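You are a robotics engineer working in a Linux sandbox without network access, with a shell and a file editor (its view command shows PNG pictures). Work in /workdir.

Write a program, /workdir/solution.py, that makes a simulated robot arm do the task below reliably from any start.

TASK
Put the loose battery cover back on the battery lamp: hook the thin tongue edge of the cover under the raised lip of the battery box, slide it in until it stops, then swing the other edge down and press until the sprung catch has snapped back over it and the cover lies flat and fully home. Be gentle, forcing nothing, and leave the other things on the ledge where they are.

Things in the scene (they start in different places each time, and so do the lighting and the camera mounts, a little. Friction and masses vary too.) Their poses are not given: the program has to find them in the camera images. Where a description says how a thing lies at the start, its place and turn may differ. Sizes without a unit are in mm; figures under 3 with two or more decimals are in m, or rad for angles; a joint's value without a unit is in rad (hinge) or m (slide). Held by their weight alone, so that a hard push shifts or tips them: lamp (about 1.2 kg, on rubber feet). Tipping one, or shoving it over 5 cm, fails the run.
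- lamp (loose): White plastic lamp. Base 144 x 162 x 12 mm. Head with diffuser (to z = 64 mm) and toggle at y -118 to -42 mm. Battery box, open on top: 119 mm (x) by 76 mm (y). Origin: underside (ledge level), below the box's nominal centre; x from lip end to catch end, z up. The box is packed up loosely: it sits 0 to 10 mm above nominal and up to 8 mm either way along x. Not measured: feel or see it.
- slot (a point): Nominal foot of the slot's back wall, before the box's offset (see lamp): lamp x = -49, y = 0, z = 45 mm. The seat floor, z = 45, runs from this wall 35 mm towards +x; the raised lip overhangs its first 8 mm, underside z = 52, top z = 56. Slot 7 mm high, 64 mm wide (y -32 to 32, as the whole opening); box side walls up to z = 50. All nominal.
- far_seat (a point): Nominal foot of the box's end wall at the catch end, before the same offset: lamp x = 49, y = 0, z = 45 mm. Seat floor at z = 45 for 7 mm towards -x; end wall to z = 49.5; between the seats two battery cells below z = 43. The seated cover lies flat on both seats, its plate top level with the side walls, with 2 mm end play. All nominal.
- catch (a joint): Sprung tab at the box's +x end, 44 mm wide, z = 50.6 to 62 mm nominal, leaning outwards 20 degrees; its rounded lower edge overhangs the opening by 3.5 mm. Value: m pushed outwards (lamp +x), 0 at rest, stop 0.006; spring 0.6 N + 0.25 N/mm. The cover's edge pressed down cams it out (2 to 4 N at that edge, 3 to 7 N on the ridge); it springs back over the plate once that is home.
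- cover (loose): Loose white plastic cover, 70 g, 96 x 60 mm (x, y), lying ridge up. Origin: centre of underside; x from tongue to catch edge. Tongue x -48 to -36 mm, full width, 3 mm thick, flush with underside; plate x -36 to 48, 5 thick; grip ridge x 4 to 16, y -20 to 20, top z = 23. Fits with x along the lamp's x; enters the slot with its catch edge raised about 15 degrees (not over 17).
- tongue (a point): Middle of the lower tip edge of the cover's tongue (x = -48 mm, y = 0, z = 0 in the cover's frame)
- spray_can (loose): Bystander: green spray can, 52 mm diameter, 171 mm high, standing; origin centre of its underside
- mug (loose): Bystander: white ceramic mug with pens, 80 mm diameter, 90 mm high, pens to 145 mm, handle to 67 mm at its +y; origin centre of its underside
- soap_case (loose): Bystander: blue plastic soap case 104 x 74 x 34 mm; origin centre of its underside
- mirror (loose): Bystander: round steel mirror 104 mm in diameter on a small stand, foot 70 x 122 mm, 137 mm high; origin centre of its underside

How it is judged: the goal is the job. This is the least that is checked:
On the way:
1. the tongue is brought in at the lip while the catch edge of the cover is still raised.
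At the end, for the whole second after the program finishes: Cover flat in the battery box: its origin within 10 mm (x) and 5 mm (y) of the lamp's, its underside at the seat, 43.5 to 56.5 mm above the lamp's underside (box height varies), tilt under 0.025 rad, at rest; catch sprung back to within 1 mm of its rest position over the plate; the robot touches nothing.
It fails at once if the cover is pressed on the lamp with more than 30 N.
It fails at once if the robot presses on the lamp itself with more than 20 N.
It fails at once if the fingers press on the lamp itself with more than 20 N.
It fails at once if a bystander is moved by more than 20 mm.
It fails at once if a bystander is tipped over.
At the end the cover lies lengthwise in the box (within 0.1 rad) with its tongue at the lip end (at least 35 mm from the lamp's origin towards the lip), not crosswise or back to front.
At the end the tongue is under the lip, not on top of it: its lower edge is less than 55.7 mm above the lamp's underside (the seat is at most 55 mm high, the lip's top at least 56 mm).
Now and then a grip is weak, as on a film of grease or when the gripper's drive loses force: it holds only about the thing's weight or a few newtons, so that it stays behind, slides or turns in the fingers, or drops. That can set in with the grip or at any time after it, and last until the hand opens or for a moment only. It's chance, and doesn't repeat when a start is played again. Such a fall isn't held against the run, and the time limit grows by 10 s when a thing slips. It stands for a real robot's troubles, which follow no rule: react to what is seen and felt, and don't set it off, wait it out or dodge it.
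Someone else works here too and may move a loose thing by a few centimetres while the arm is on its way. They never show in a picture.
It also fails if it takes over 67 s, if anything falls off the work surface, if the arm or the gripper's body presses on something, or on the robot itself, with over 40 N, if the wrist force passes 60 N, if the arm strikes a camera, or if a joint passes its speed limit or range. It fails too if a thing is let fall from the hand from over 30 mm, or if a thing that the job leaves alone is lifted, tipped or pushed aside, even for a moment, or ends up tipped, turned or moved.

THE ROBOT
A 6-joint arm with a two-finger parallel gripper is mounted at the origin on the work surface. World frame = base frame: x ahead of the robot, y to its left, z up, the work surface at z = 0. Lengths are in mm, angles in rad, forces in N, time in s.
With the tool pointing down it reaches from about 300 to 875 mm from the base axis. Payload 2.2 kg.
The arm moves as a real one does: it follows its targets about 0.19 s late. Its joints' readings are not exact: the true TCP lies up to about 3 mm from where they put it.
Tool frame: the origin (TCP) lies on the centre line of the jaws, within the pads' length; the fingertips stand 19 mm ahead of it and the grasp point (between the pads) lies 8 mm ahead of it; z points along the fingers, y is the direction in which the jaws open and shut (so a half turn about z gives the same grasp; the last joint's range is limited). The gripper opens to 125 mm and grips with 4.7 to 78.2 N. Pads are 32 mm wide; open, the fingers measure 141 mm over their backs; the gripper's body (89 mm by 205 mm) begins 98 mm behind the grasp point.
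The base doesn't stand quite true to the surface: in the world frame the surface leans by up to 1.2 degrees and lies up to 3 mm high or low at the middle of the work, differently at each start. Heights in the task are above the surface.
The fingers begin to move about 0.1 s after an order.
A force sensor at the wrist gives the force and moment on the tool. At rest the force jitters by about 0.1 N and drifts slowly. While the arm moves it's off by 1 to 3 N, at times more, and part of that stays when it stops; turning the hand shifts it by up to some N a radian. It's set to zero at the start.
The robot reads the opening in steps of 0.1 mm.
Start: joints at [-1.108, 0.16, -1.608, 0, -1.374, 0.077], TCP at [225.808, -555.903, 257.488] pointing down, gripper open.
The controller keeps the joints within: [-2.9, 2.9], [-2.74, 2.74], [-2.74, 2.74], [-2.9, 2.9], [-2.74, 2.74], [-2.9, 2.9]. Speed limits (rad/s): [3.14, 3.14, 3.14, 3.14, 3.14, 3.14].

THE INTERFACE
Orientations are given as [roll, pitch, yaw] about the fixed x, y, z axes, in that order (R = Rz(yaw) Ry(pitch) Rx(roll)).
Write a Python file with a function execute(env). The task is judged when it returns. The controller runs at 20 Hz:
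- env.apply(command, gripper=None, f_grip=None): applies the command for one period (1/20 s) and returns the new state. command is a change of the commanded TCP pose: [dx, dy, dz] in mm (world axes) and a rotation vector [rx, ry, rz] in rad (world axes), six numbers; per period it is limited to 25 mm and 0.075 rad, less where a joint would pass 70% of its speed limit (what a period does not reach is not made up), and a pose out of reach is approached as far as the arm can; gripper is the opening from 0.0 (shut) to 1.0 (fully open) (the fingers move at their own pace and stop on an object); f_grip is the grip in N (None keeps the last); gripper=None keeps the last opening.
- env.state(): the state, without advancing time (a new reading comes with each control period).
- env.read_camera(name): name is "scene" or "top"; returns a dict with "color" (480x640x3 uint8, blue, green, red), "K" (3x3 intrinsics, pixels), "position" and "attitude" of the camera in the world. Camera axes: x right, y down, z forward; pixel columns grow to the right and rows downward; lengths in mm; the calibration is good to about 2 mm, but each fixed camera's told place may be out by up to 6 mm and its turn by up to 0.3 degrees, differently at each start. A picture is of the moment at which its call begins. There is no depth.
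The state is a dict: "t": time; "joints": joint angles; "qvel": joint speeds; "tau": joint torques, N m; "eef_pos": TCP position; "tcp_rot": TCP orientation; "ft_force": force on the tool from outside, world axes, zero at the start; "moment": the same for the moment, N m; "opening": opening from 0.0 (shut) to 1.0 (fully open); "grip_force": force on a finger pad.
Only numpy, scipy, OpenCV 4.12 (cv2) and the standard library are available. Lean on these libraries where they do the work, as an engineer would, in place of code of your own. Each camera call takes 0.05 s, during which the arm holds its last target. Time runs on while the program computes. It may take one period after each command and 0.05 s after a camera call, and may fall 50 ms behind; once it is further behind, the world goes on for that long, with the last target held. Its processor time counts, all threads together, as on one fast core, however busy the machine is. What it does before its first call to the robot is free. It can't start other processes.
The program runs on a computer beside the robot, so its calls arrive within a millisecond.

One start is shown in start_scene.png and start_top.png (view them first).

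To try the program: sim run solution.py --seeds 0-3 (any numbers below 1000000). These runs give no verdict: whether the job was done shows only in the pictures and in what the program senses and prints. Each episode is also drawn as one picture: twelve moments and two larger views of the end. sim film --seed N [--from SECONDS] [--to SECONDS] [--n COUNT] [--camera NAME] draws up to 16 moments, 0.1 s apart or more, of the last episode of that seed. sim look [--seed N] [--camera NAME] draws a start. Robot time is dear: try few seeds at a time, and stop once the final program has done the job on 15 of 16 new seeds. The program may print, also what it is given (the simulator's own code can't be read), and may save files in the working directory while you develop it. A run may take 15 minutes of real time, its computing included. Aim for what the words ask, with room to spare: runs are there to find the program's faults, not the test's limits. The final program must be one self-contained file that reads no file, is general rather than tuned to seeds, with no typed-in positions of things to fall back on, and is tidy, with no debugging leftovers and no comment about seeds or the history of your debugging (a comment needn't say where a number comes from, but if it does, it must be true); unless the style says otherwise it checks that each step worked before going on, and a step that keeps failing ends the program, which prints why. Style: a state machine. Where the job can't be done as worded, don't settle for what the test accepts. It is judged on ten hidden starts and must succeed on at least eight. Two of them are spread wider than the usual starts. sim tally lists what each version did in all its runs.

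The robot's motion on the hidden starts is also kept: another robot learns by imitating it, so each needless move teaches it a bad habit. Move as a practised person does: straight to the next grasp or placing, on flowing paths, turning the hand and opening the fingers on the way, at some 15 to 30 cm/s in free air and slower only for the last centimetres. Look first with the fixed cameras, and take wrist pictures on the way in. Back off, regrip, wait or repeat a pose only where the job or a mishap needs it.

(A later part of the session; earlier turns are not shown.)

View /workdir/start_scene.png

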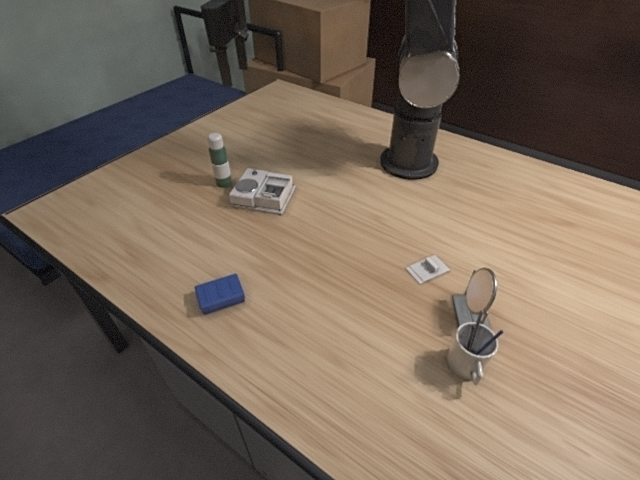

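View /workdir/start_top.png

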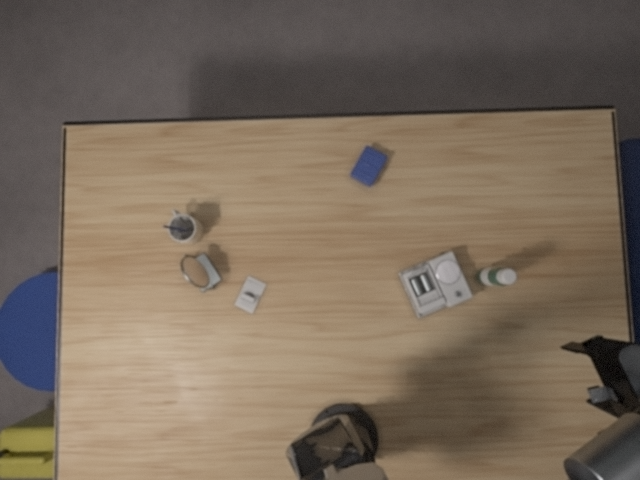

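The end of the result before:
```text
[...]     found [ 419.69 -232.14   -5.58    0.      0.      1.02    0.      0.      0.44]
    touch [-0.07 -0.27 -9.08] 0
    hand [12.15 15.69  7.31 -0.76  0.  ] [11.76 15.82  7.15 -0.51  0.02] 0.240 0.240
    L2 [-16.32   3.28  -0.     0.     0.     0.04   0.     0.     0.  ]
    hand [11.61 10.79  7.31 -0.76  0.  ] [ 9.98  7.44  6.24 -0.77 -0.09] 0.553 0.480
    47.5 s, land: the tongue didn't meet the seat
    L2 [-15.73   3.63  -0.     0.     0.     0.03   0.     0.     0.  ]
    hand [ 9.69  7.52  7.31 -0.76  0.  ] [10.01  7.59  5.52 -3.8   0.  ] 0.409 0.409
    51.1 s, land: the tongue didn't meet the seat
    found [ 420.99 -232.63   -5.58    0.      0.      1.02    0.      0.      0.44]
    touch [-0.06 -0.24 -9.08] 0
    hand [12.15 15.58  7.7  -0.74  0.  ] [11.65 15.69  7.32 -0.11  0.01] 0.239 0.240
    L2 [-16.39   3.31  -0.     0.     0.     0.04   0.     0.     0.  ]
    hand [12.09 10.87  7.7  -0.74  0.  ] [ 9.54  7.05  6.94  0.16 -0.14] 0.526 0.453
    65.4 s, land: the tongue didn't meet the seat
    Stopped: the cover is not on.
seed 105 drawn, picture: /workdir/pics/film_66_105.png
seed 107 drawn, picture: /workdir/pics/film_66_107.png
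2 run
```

View /workdir/pics/film_66_105.png

View /workdir/pics/film_66_107.png

```bash
cd /workdir && sed -n 312,345p part_ctrl.py; cat logwrap.py tv.py dump.py pp.py pl.py tb.py; ls data runs
```

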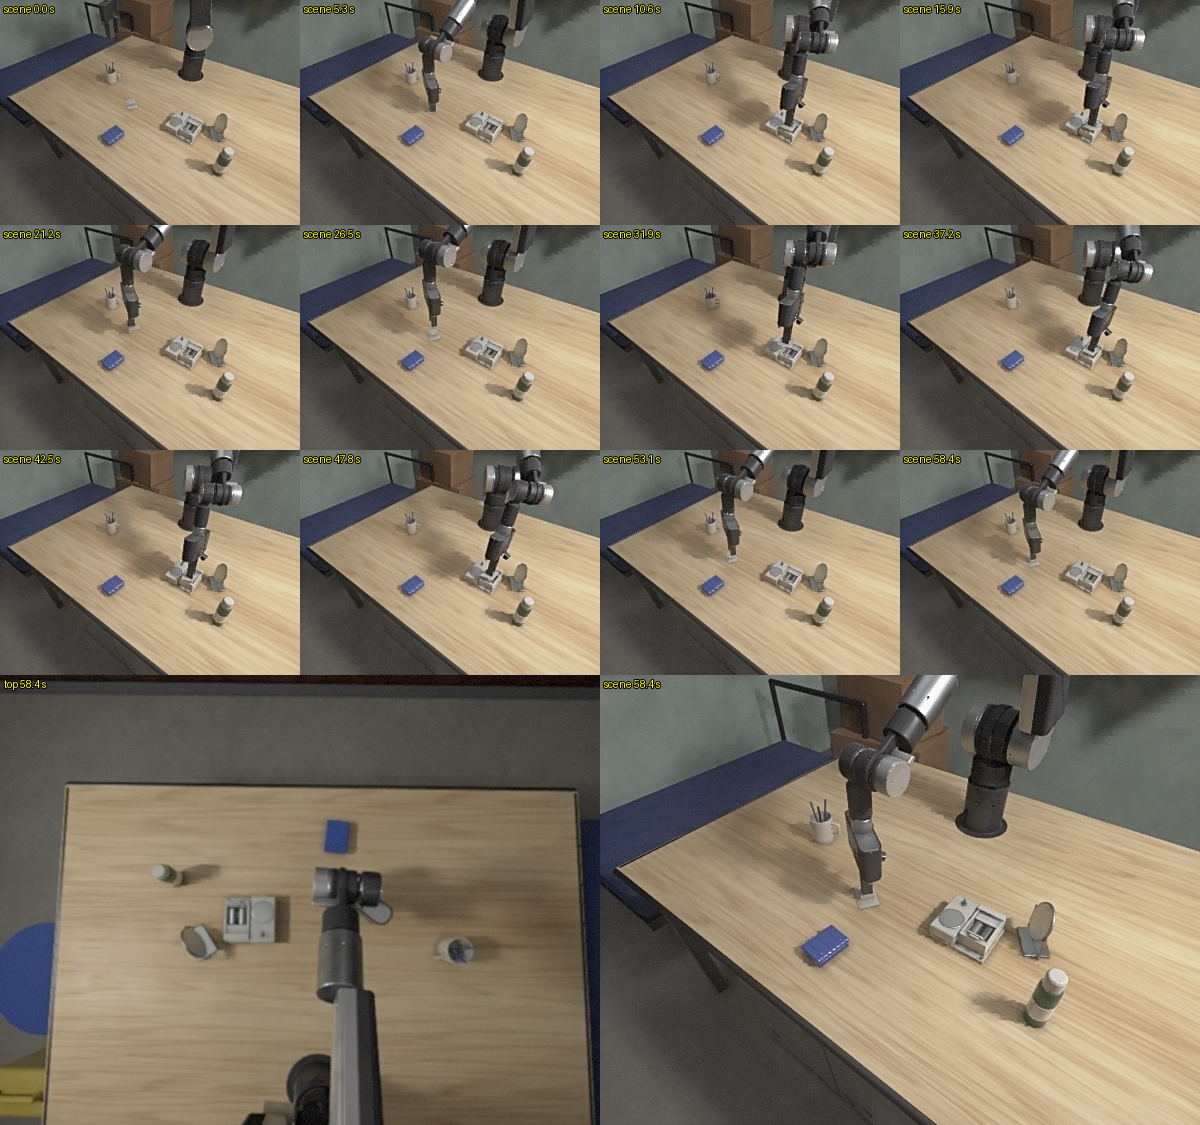

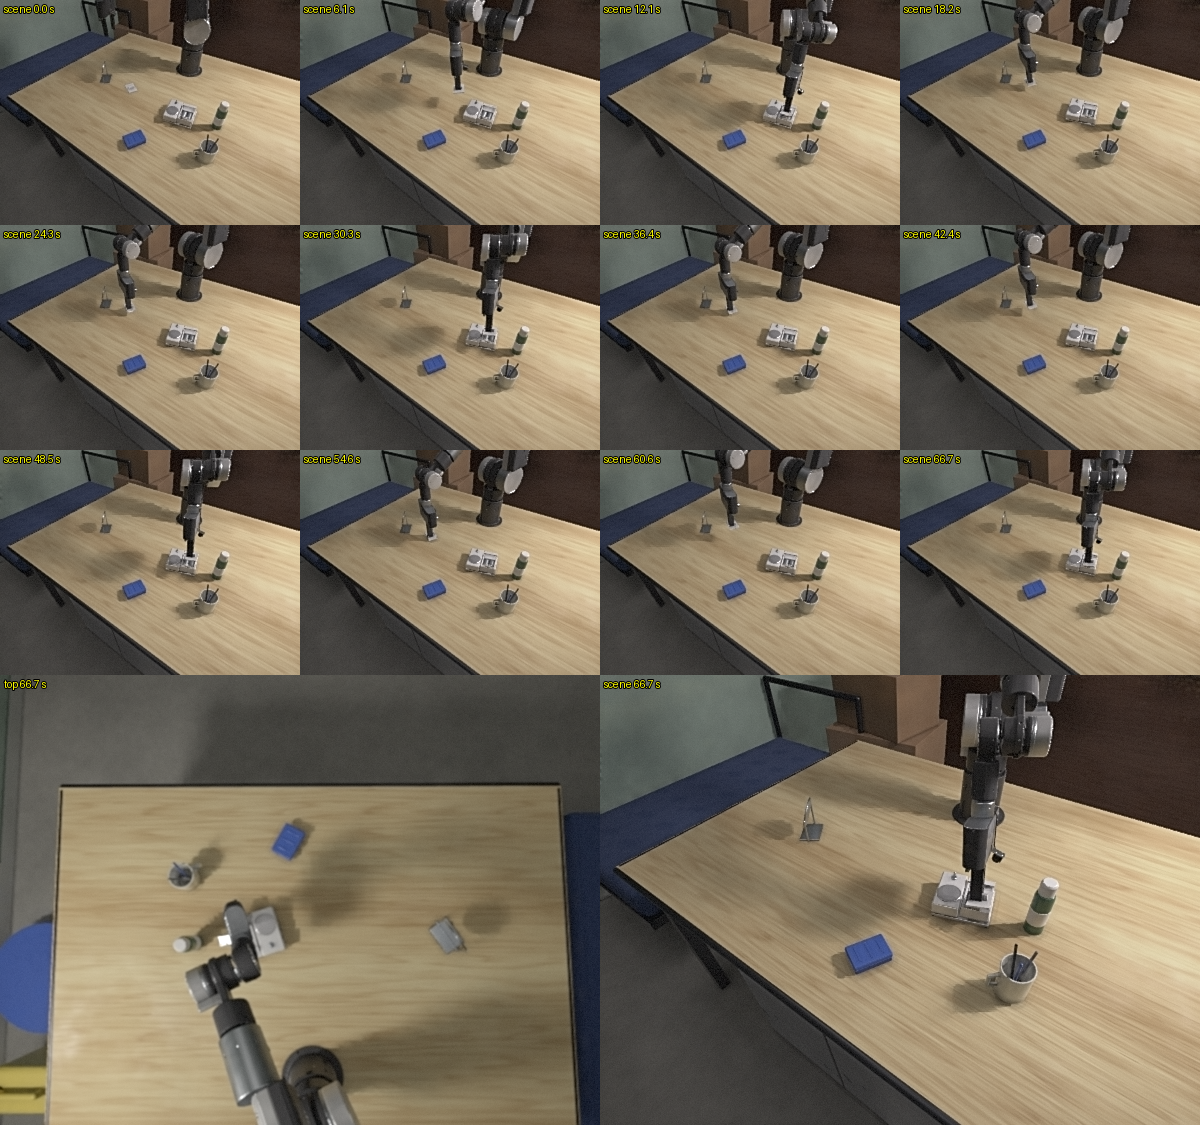

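```text
        origin, axes = self.box_frame()
        place = origin + axes @ [LANDING_X, LANDING_Y + 3 * (self.misses % 2), SEAT_Z + height]
        return self.pose_putting(LEADING_CORNER, place, [DIPPED, RAISED, self.lamp[YAW]])

    # ---- looking

    def hand_mask(self, view, *solids):
        """The pixels of the gripper's body and of other solids given in the hand's frame."""
        arm, shift = self.arm, [self.cover[SHIFT], 0]
        return silhouette(*[view.project(solid @ arm.rot.T + arm.pos - self.bias) + shift
                            for solid in (HAND_BODY, HAND_BRACKET) + solids])

    def fingers_hull(self):
        return corners_of(-self.arm.gap / 2 - 12, self.arm.gap / 2 + 12, -20, 20, -21, 90)

    def fingers_in_sight(self):
        x, y, z = (self.first_scene.pos - self.arm.pos) @ self.arm.rot
        return abs(y) > 0.5 * abs(x) or z < 0.7 * abs(x)

    def look_for_cover(self, guess):
        view = View(self.env, "scene")
        hidden = self.hand_mask(view, self.fingers_hull()) | silhouette(pixels_of(view, LAMP_HULL, self.lamp))
        return self.meanwhile(follow_cover(view, guess, hidden))

    def look_in_hand(self, view, over_lamp):
        """A search that fits the cover and the fingers to the scene picture just taken.

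        It ties the cameras' frame to the robot's and, over the bare surface, measures the cover's offset
        along its ridge. Its result tells whether the cover has slid or turned in the fingers.
        """
        pos, rot, ridge = self.arm.pos, self.arm.rot, np.array([10.0, 0.0, 14.0])
        mesh = cover_mesh((view.pos - pos) @ rot + GRASP, held=True)
        shift = [(self.lamp if over_lamp else self.cover)[SHIFT], 0]


import pickle as _pk, os as _os, traceback as _tb
class _Log:
    def __init__(s,env): s.env=env; s.rows=[]; s.pics=[]; s.marks=[]; s.last=env.state()
    def state(s): return s.env.state()
    def apply(s,c,gripper=None,f_grip=None):
        st=s.env.apply(c,gripper=gripper,f_grip=f_grip); s.rows.append(dict(st,cmd=np.array(c),g=gripper)); s.last=st; return st
    def read_camera(s,n):
        st=s.env.state(); r=s.env.read_camera(n); s.pics.append((n,r,st)); return r
_execute=execute
def execute(env):
    global LOG
    LOG=L=_Log(env)
    try: _execute(L)
    except Exception: print(_tb.format_exc()[-900:])
    finally:
        name='r_%.3f'%L.pics[0][1]['position'][0]; print('LOG',name)
        _pk.dump((L.rows,L.pics,L.marks),open('/workdir/runs/%s.pkl'%name,'wb'))
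from part_vision import *
import pickle,time
np.set_printoptions(precision=3,suppress=True,linewidth=170)
class E:
    def __init__(s,d,i): s.d=d;s.i=i
    def read_camera(s,n): return s.d[n][s.i]
def show(v,mk,p,size=110):
    m=mk((v.pos-p[:3])@rpy(*p[3:6])); pl=lambda q:pixels_of(v,m.points,m.part,q)
    D=Drawing(v,m,pl(p)); D.compare(pl,p,np.zeros(9),0); r=D.shaded(pl(p),D.shades)
    o=np.zeros((size,2*size)); o[:D.h,:D.w]=D.seen[:size,:size,1]; o[:D.h,size:size+D.w]=r[:size,:size,1]; return o
if __name__=='__main__':
  rows=[]
  for s in range(12):
    d=pickle.load(open(f'data/s{s}.pkl','rb'))
    for i in (0,1):
        t=time.time(); e=E(d,i); top,sc=View(e,'top'),View(e,'scene'); t1=time.time()
        l=finish(find_lamp(top,sc)); t2=time.time()
        c=finish(find_cover([top,sc],AREA,AREA_SIZE,0)); t3=time.time()
        print(s,'L',l[0],round(l[1],3),'%.3f %.2f %.2f'%(t1-t,t2-t1,t3-t2)); print('   C',c[0])
    rows.append(np.hstack([show(v,cover_mesh,c[0],70) for v in(top,sc)]))
  cv2.imwrite('pics/z.png',cv2.resize(np.clip(np.hstack([np.vstack(rows[:6]),np.vstack(rows[6:])])*150,0,255).astype('uint8'),None,fx=3,fy=3,interpolation=cv2.INTER_CUBIC))
import numpy as np, pickle, time, os
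def execute(env):
    out={'s':env.state()}
    for n in ('scene','top'):
        out[n]=[env.read_camera(n) for i in range(4)]
    name='d_%.3f'%out['top'][0]['position'][0]
    print(name)
    pickle.dump(out,open('/workdir/data/%s.pkl'%name,'wb'))
import pickle,sys,numpy as np,cv2
from part_vision import *
class E:
    def __init__(s,r): s.r=r
    def read_camera(s,n): return s.r
out=[]
for sd in sys.argv[1:]:
  rows,pics,marks=pickle.load(open(f'runs/s{sd}.pkl','rb'))
  ims=[]
  for d in pics[-1][1][:2]: ims.append(cv2.cvtColor(cv2.resize(np.clip(d*150,0,255).astype('uint8'),(700,350),interpolation=cv2.INTER_CUBIC),8))
  while len(ims)<2: ims.append(np.zeros((350,700,3),'uint8'))
  n,r,st=[p for p in pics if p[0]=='scene'][-1]
  v=View(E(r),n); c=np.clip(v.project(np.r_[st['eef_pos'][:2],50]).astype(int),60,[580,420])
  im=cv2.resize(r['color'][c[1]-35:c[1]+35,c[0]-45:c[0]+45],None,fx=5,fy=5,interpolation=cv2.INTER_CUBIC)
  cv2.putText(im,'s%s %.1f'%(sd,st['t']),(5,20),0,.6,(0,255,255)); ims.append(im); out.append(np.hstack(ims))
cv2.imwrite('pics/z.png',np.vstack(out))
import pickle,sys,numpy as np,cv2
from scipy.spatial.transform import Rotation as Rot
rows,pics,marks=pickle.load(open(f'runs/s{sys.argv[1]}.pkl','rb'))
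t=np.array([r['t'] for r in rows]); G=lambda k:np.array([r[k] for r in rows])
t0=float(sys.argv[2]) if len(sys.argv)>2 else t[0]; t1=float(sys.argv[3]) if len(sys.argv)>3 else t[-1]
m=(t>=t0)&(t<=t1); P=G('eef_pos'); C=np.cumsum(G('cmd')[:,:3],0)+pics[0][2]['eef_pos']
Rt=Rot.from_euler('xyz',G('tcp_rot')); y=Rt[np.flatnonzero(m)[-1]].as_matrix()[:,1]; a=np.arctan2(y[1],y[0]); a=(a+np.pi/2)%np.pi-np.pi/2
Rz=Rot.from_euler('z',a).as_matrix()
ser=[('F',G('ft_force')@Rz),('M',G('moment')@Rz),('pos',(P-P[m][-1])@Rz),('pos-cmd',(P-C)@Rz),('open/grip',np.c_[G('opening')*125,G('grip_force')])]
W,H=1700,280; out=[]
for n,d in ser:
    im=np.full((H,W,3),255,np.uint8); d=d[m]
    if n in('pos','pos-cmd'): d=np.clip(d,-35,35)
    lo,hi=d.min()-1e-6,d.max(); X=lambda x:(60+(x-t0)/(t1-t0)*(W-70)); Y=lambda v:H-10-(v-lo)/(hi-lo)*(H-20)
    st=10**np.floor(np.log10((hi-lo)/2)); st*= 2 if (hi-lo)/st>12 else 1
    for v in np.arange(np.ceil(lo/st)*st,hi,st): cv2.line(im,(60,int(Y(v))),(W,int(Y(v))),(220,)*3); cv2.putText(im,'%.3g'%round(v,4),(0,int(Y(v))),0,.45,(0,0,0))
    for x in np.arange(np.ceil(t0),t1): cv2.line(im,(int(X(x)),0),(int(X(x)),H),(230,)*3); cv2.putText(im,'%d'%x,(int(X(x)),H-2),0,.4,(0,0,0))
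    for k,x in marks: cv2.line(im,(int(X(x)),0),(int(X(x)),H),(200,150,200)); cv2.putText(im,k,(int(X(x)),26),0,.45,(120,0,120))
    for k in range(d.shape[1]): cv2.polylines(im,[np.c_[X(t[m]),Y(d[:,k])].astype(np.int32)],False,[(0,0,255),(0,160,0),(255,0,0)][k],1,16)
    cv2.putText(im,n,(70,12),0,.5,(0,0,0)); out.append(im)
cv2.imwrite('pics/p.png',np.vstack(out))
import pickle,sys,numpy as np
from scipy.spatial.transform import Rotation as Rot
np.set_printoptions(precision=2,suppress=True,linewidth=170,floatmode='fixed',sign=' ')
rows,pics,marks=pickle.load(open(f'runs/s{sys.argv[1]}.pkl','rb'))
t0,t1=map(float,sys.argv[2:4]); R0=None
for r in rows:
    if t0<=r['t']<=t1:
        R=Rot.from_euler('xyz',r['tcp_rot']).as_matrix()@np.array([[0.0, 1, 0], [1, 0, 0], [0, 0, -1]]).T
        if R[0,0]<0: R=R@np.diag([-1,-1,1])
        e=Rot.from_matrix(R).as_euler('xyz'); tg=r['eef_pos']+R@[-58,0,-24]; rd=r['eef_pos']+R@[0,0,-24]
        if R0 is None: R0=Rot.from_euler('z',e[2]).as_matrix(); p0=tg
        print('%.2f'%r['t'],np.degrees(e[:2]),'tg',(tg-p0)@R0,'rd %.2f'%(rd-p0)[2],'F',r['ft_force']@R0,'M',r['moment']@R0,'%.1f %.0f'%(r['opening']*125,r['grip_force']),[m for m,t in marks if abs(t-r['t'])<.01])
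data:
s0.pkl
s1.pkl
s10.pkl
s11.pkl
s2.pkl
s3.pkl
s4.pkl
s5.pkl
s6.pkl
s7.pkl
s8.pkl
s9.pkl

runs:
s10.pkl
s105.pkl
s107.pkl
s11.pkl
s12.pkl
s13.pkl
s14.pkl
s15.pkl
s16.pkl
s17.pkl
s18.pkl
s19.pkl
s20.pkl
s21.pkl
s22.pkl
s23.pkl
s24.pkl
s25.pkl
s26.pkl
s27.pkl
s28.pkl
s29.pkl
s3.pkl
s30.pkl
s31.pkl
s32.pkl
s33.pkl
s34.pkl
s35.pkl
s36.pkl
s37.pkl
s38.pkl
s39.pkl
s4.pkl
s40.pkl
s5.pkl
s6.pkl
s7.pkl
s8.pkl
s9.pkl
```

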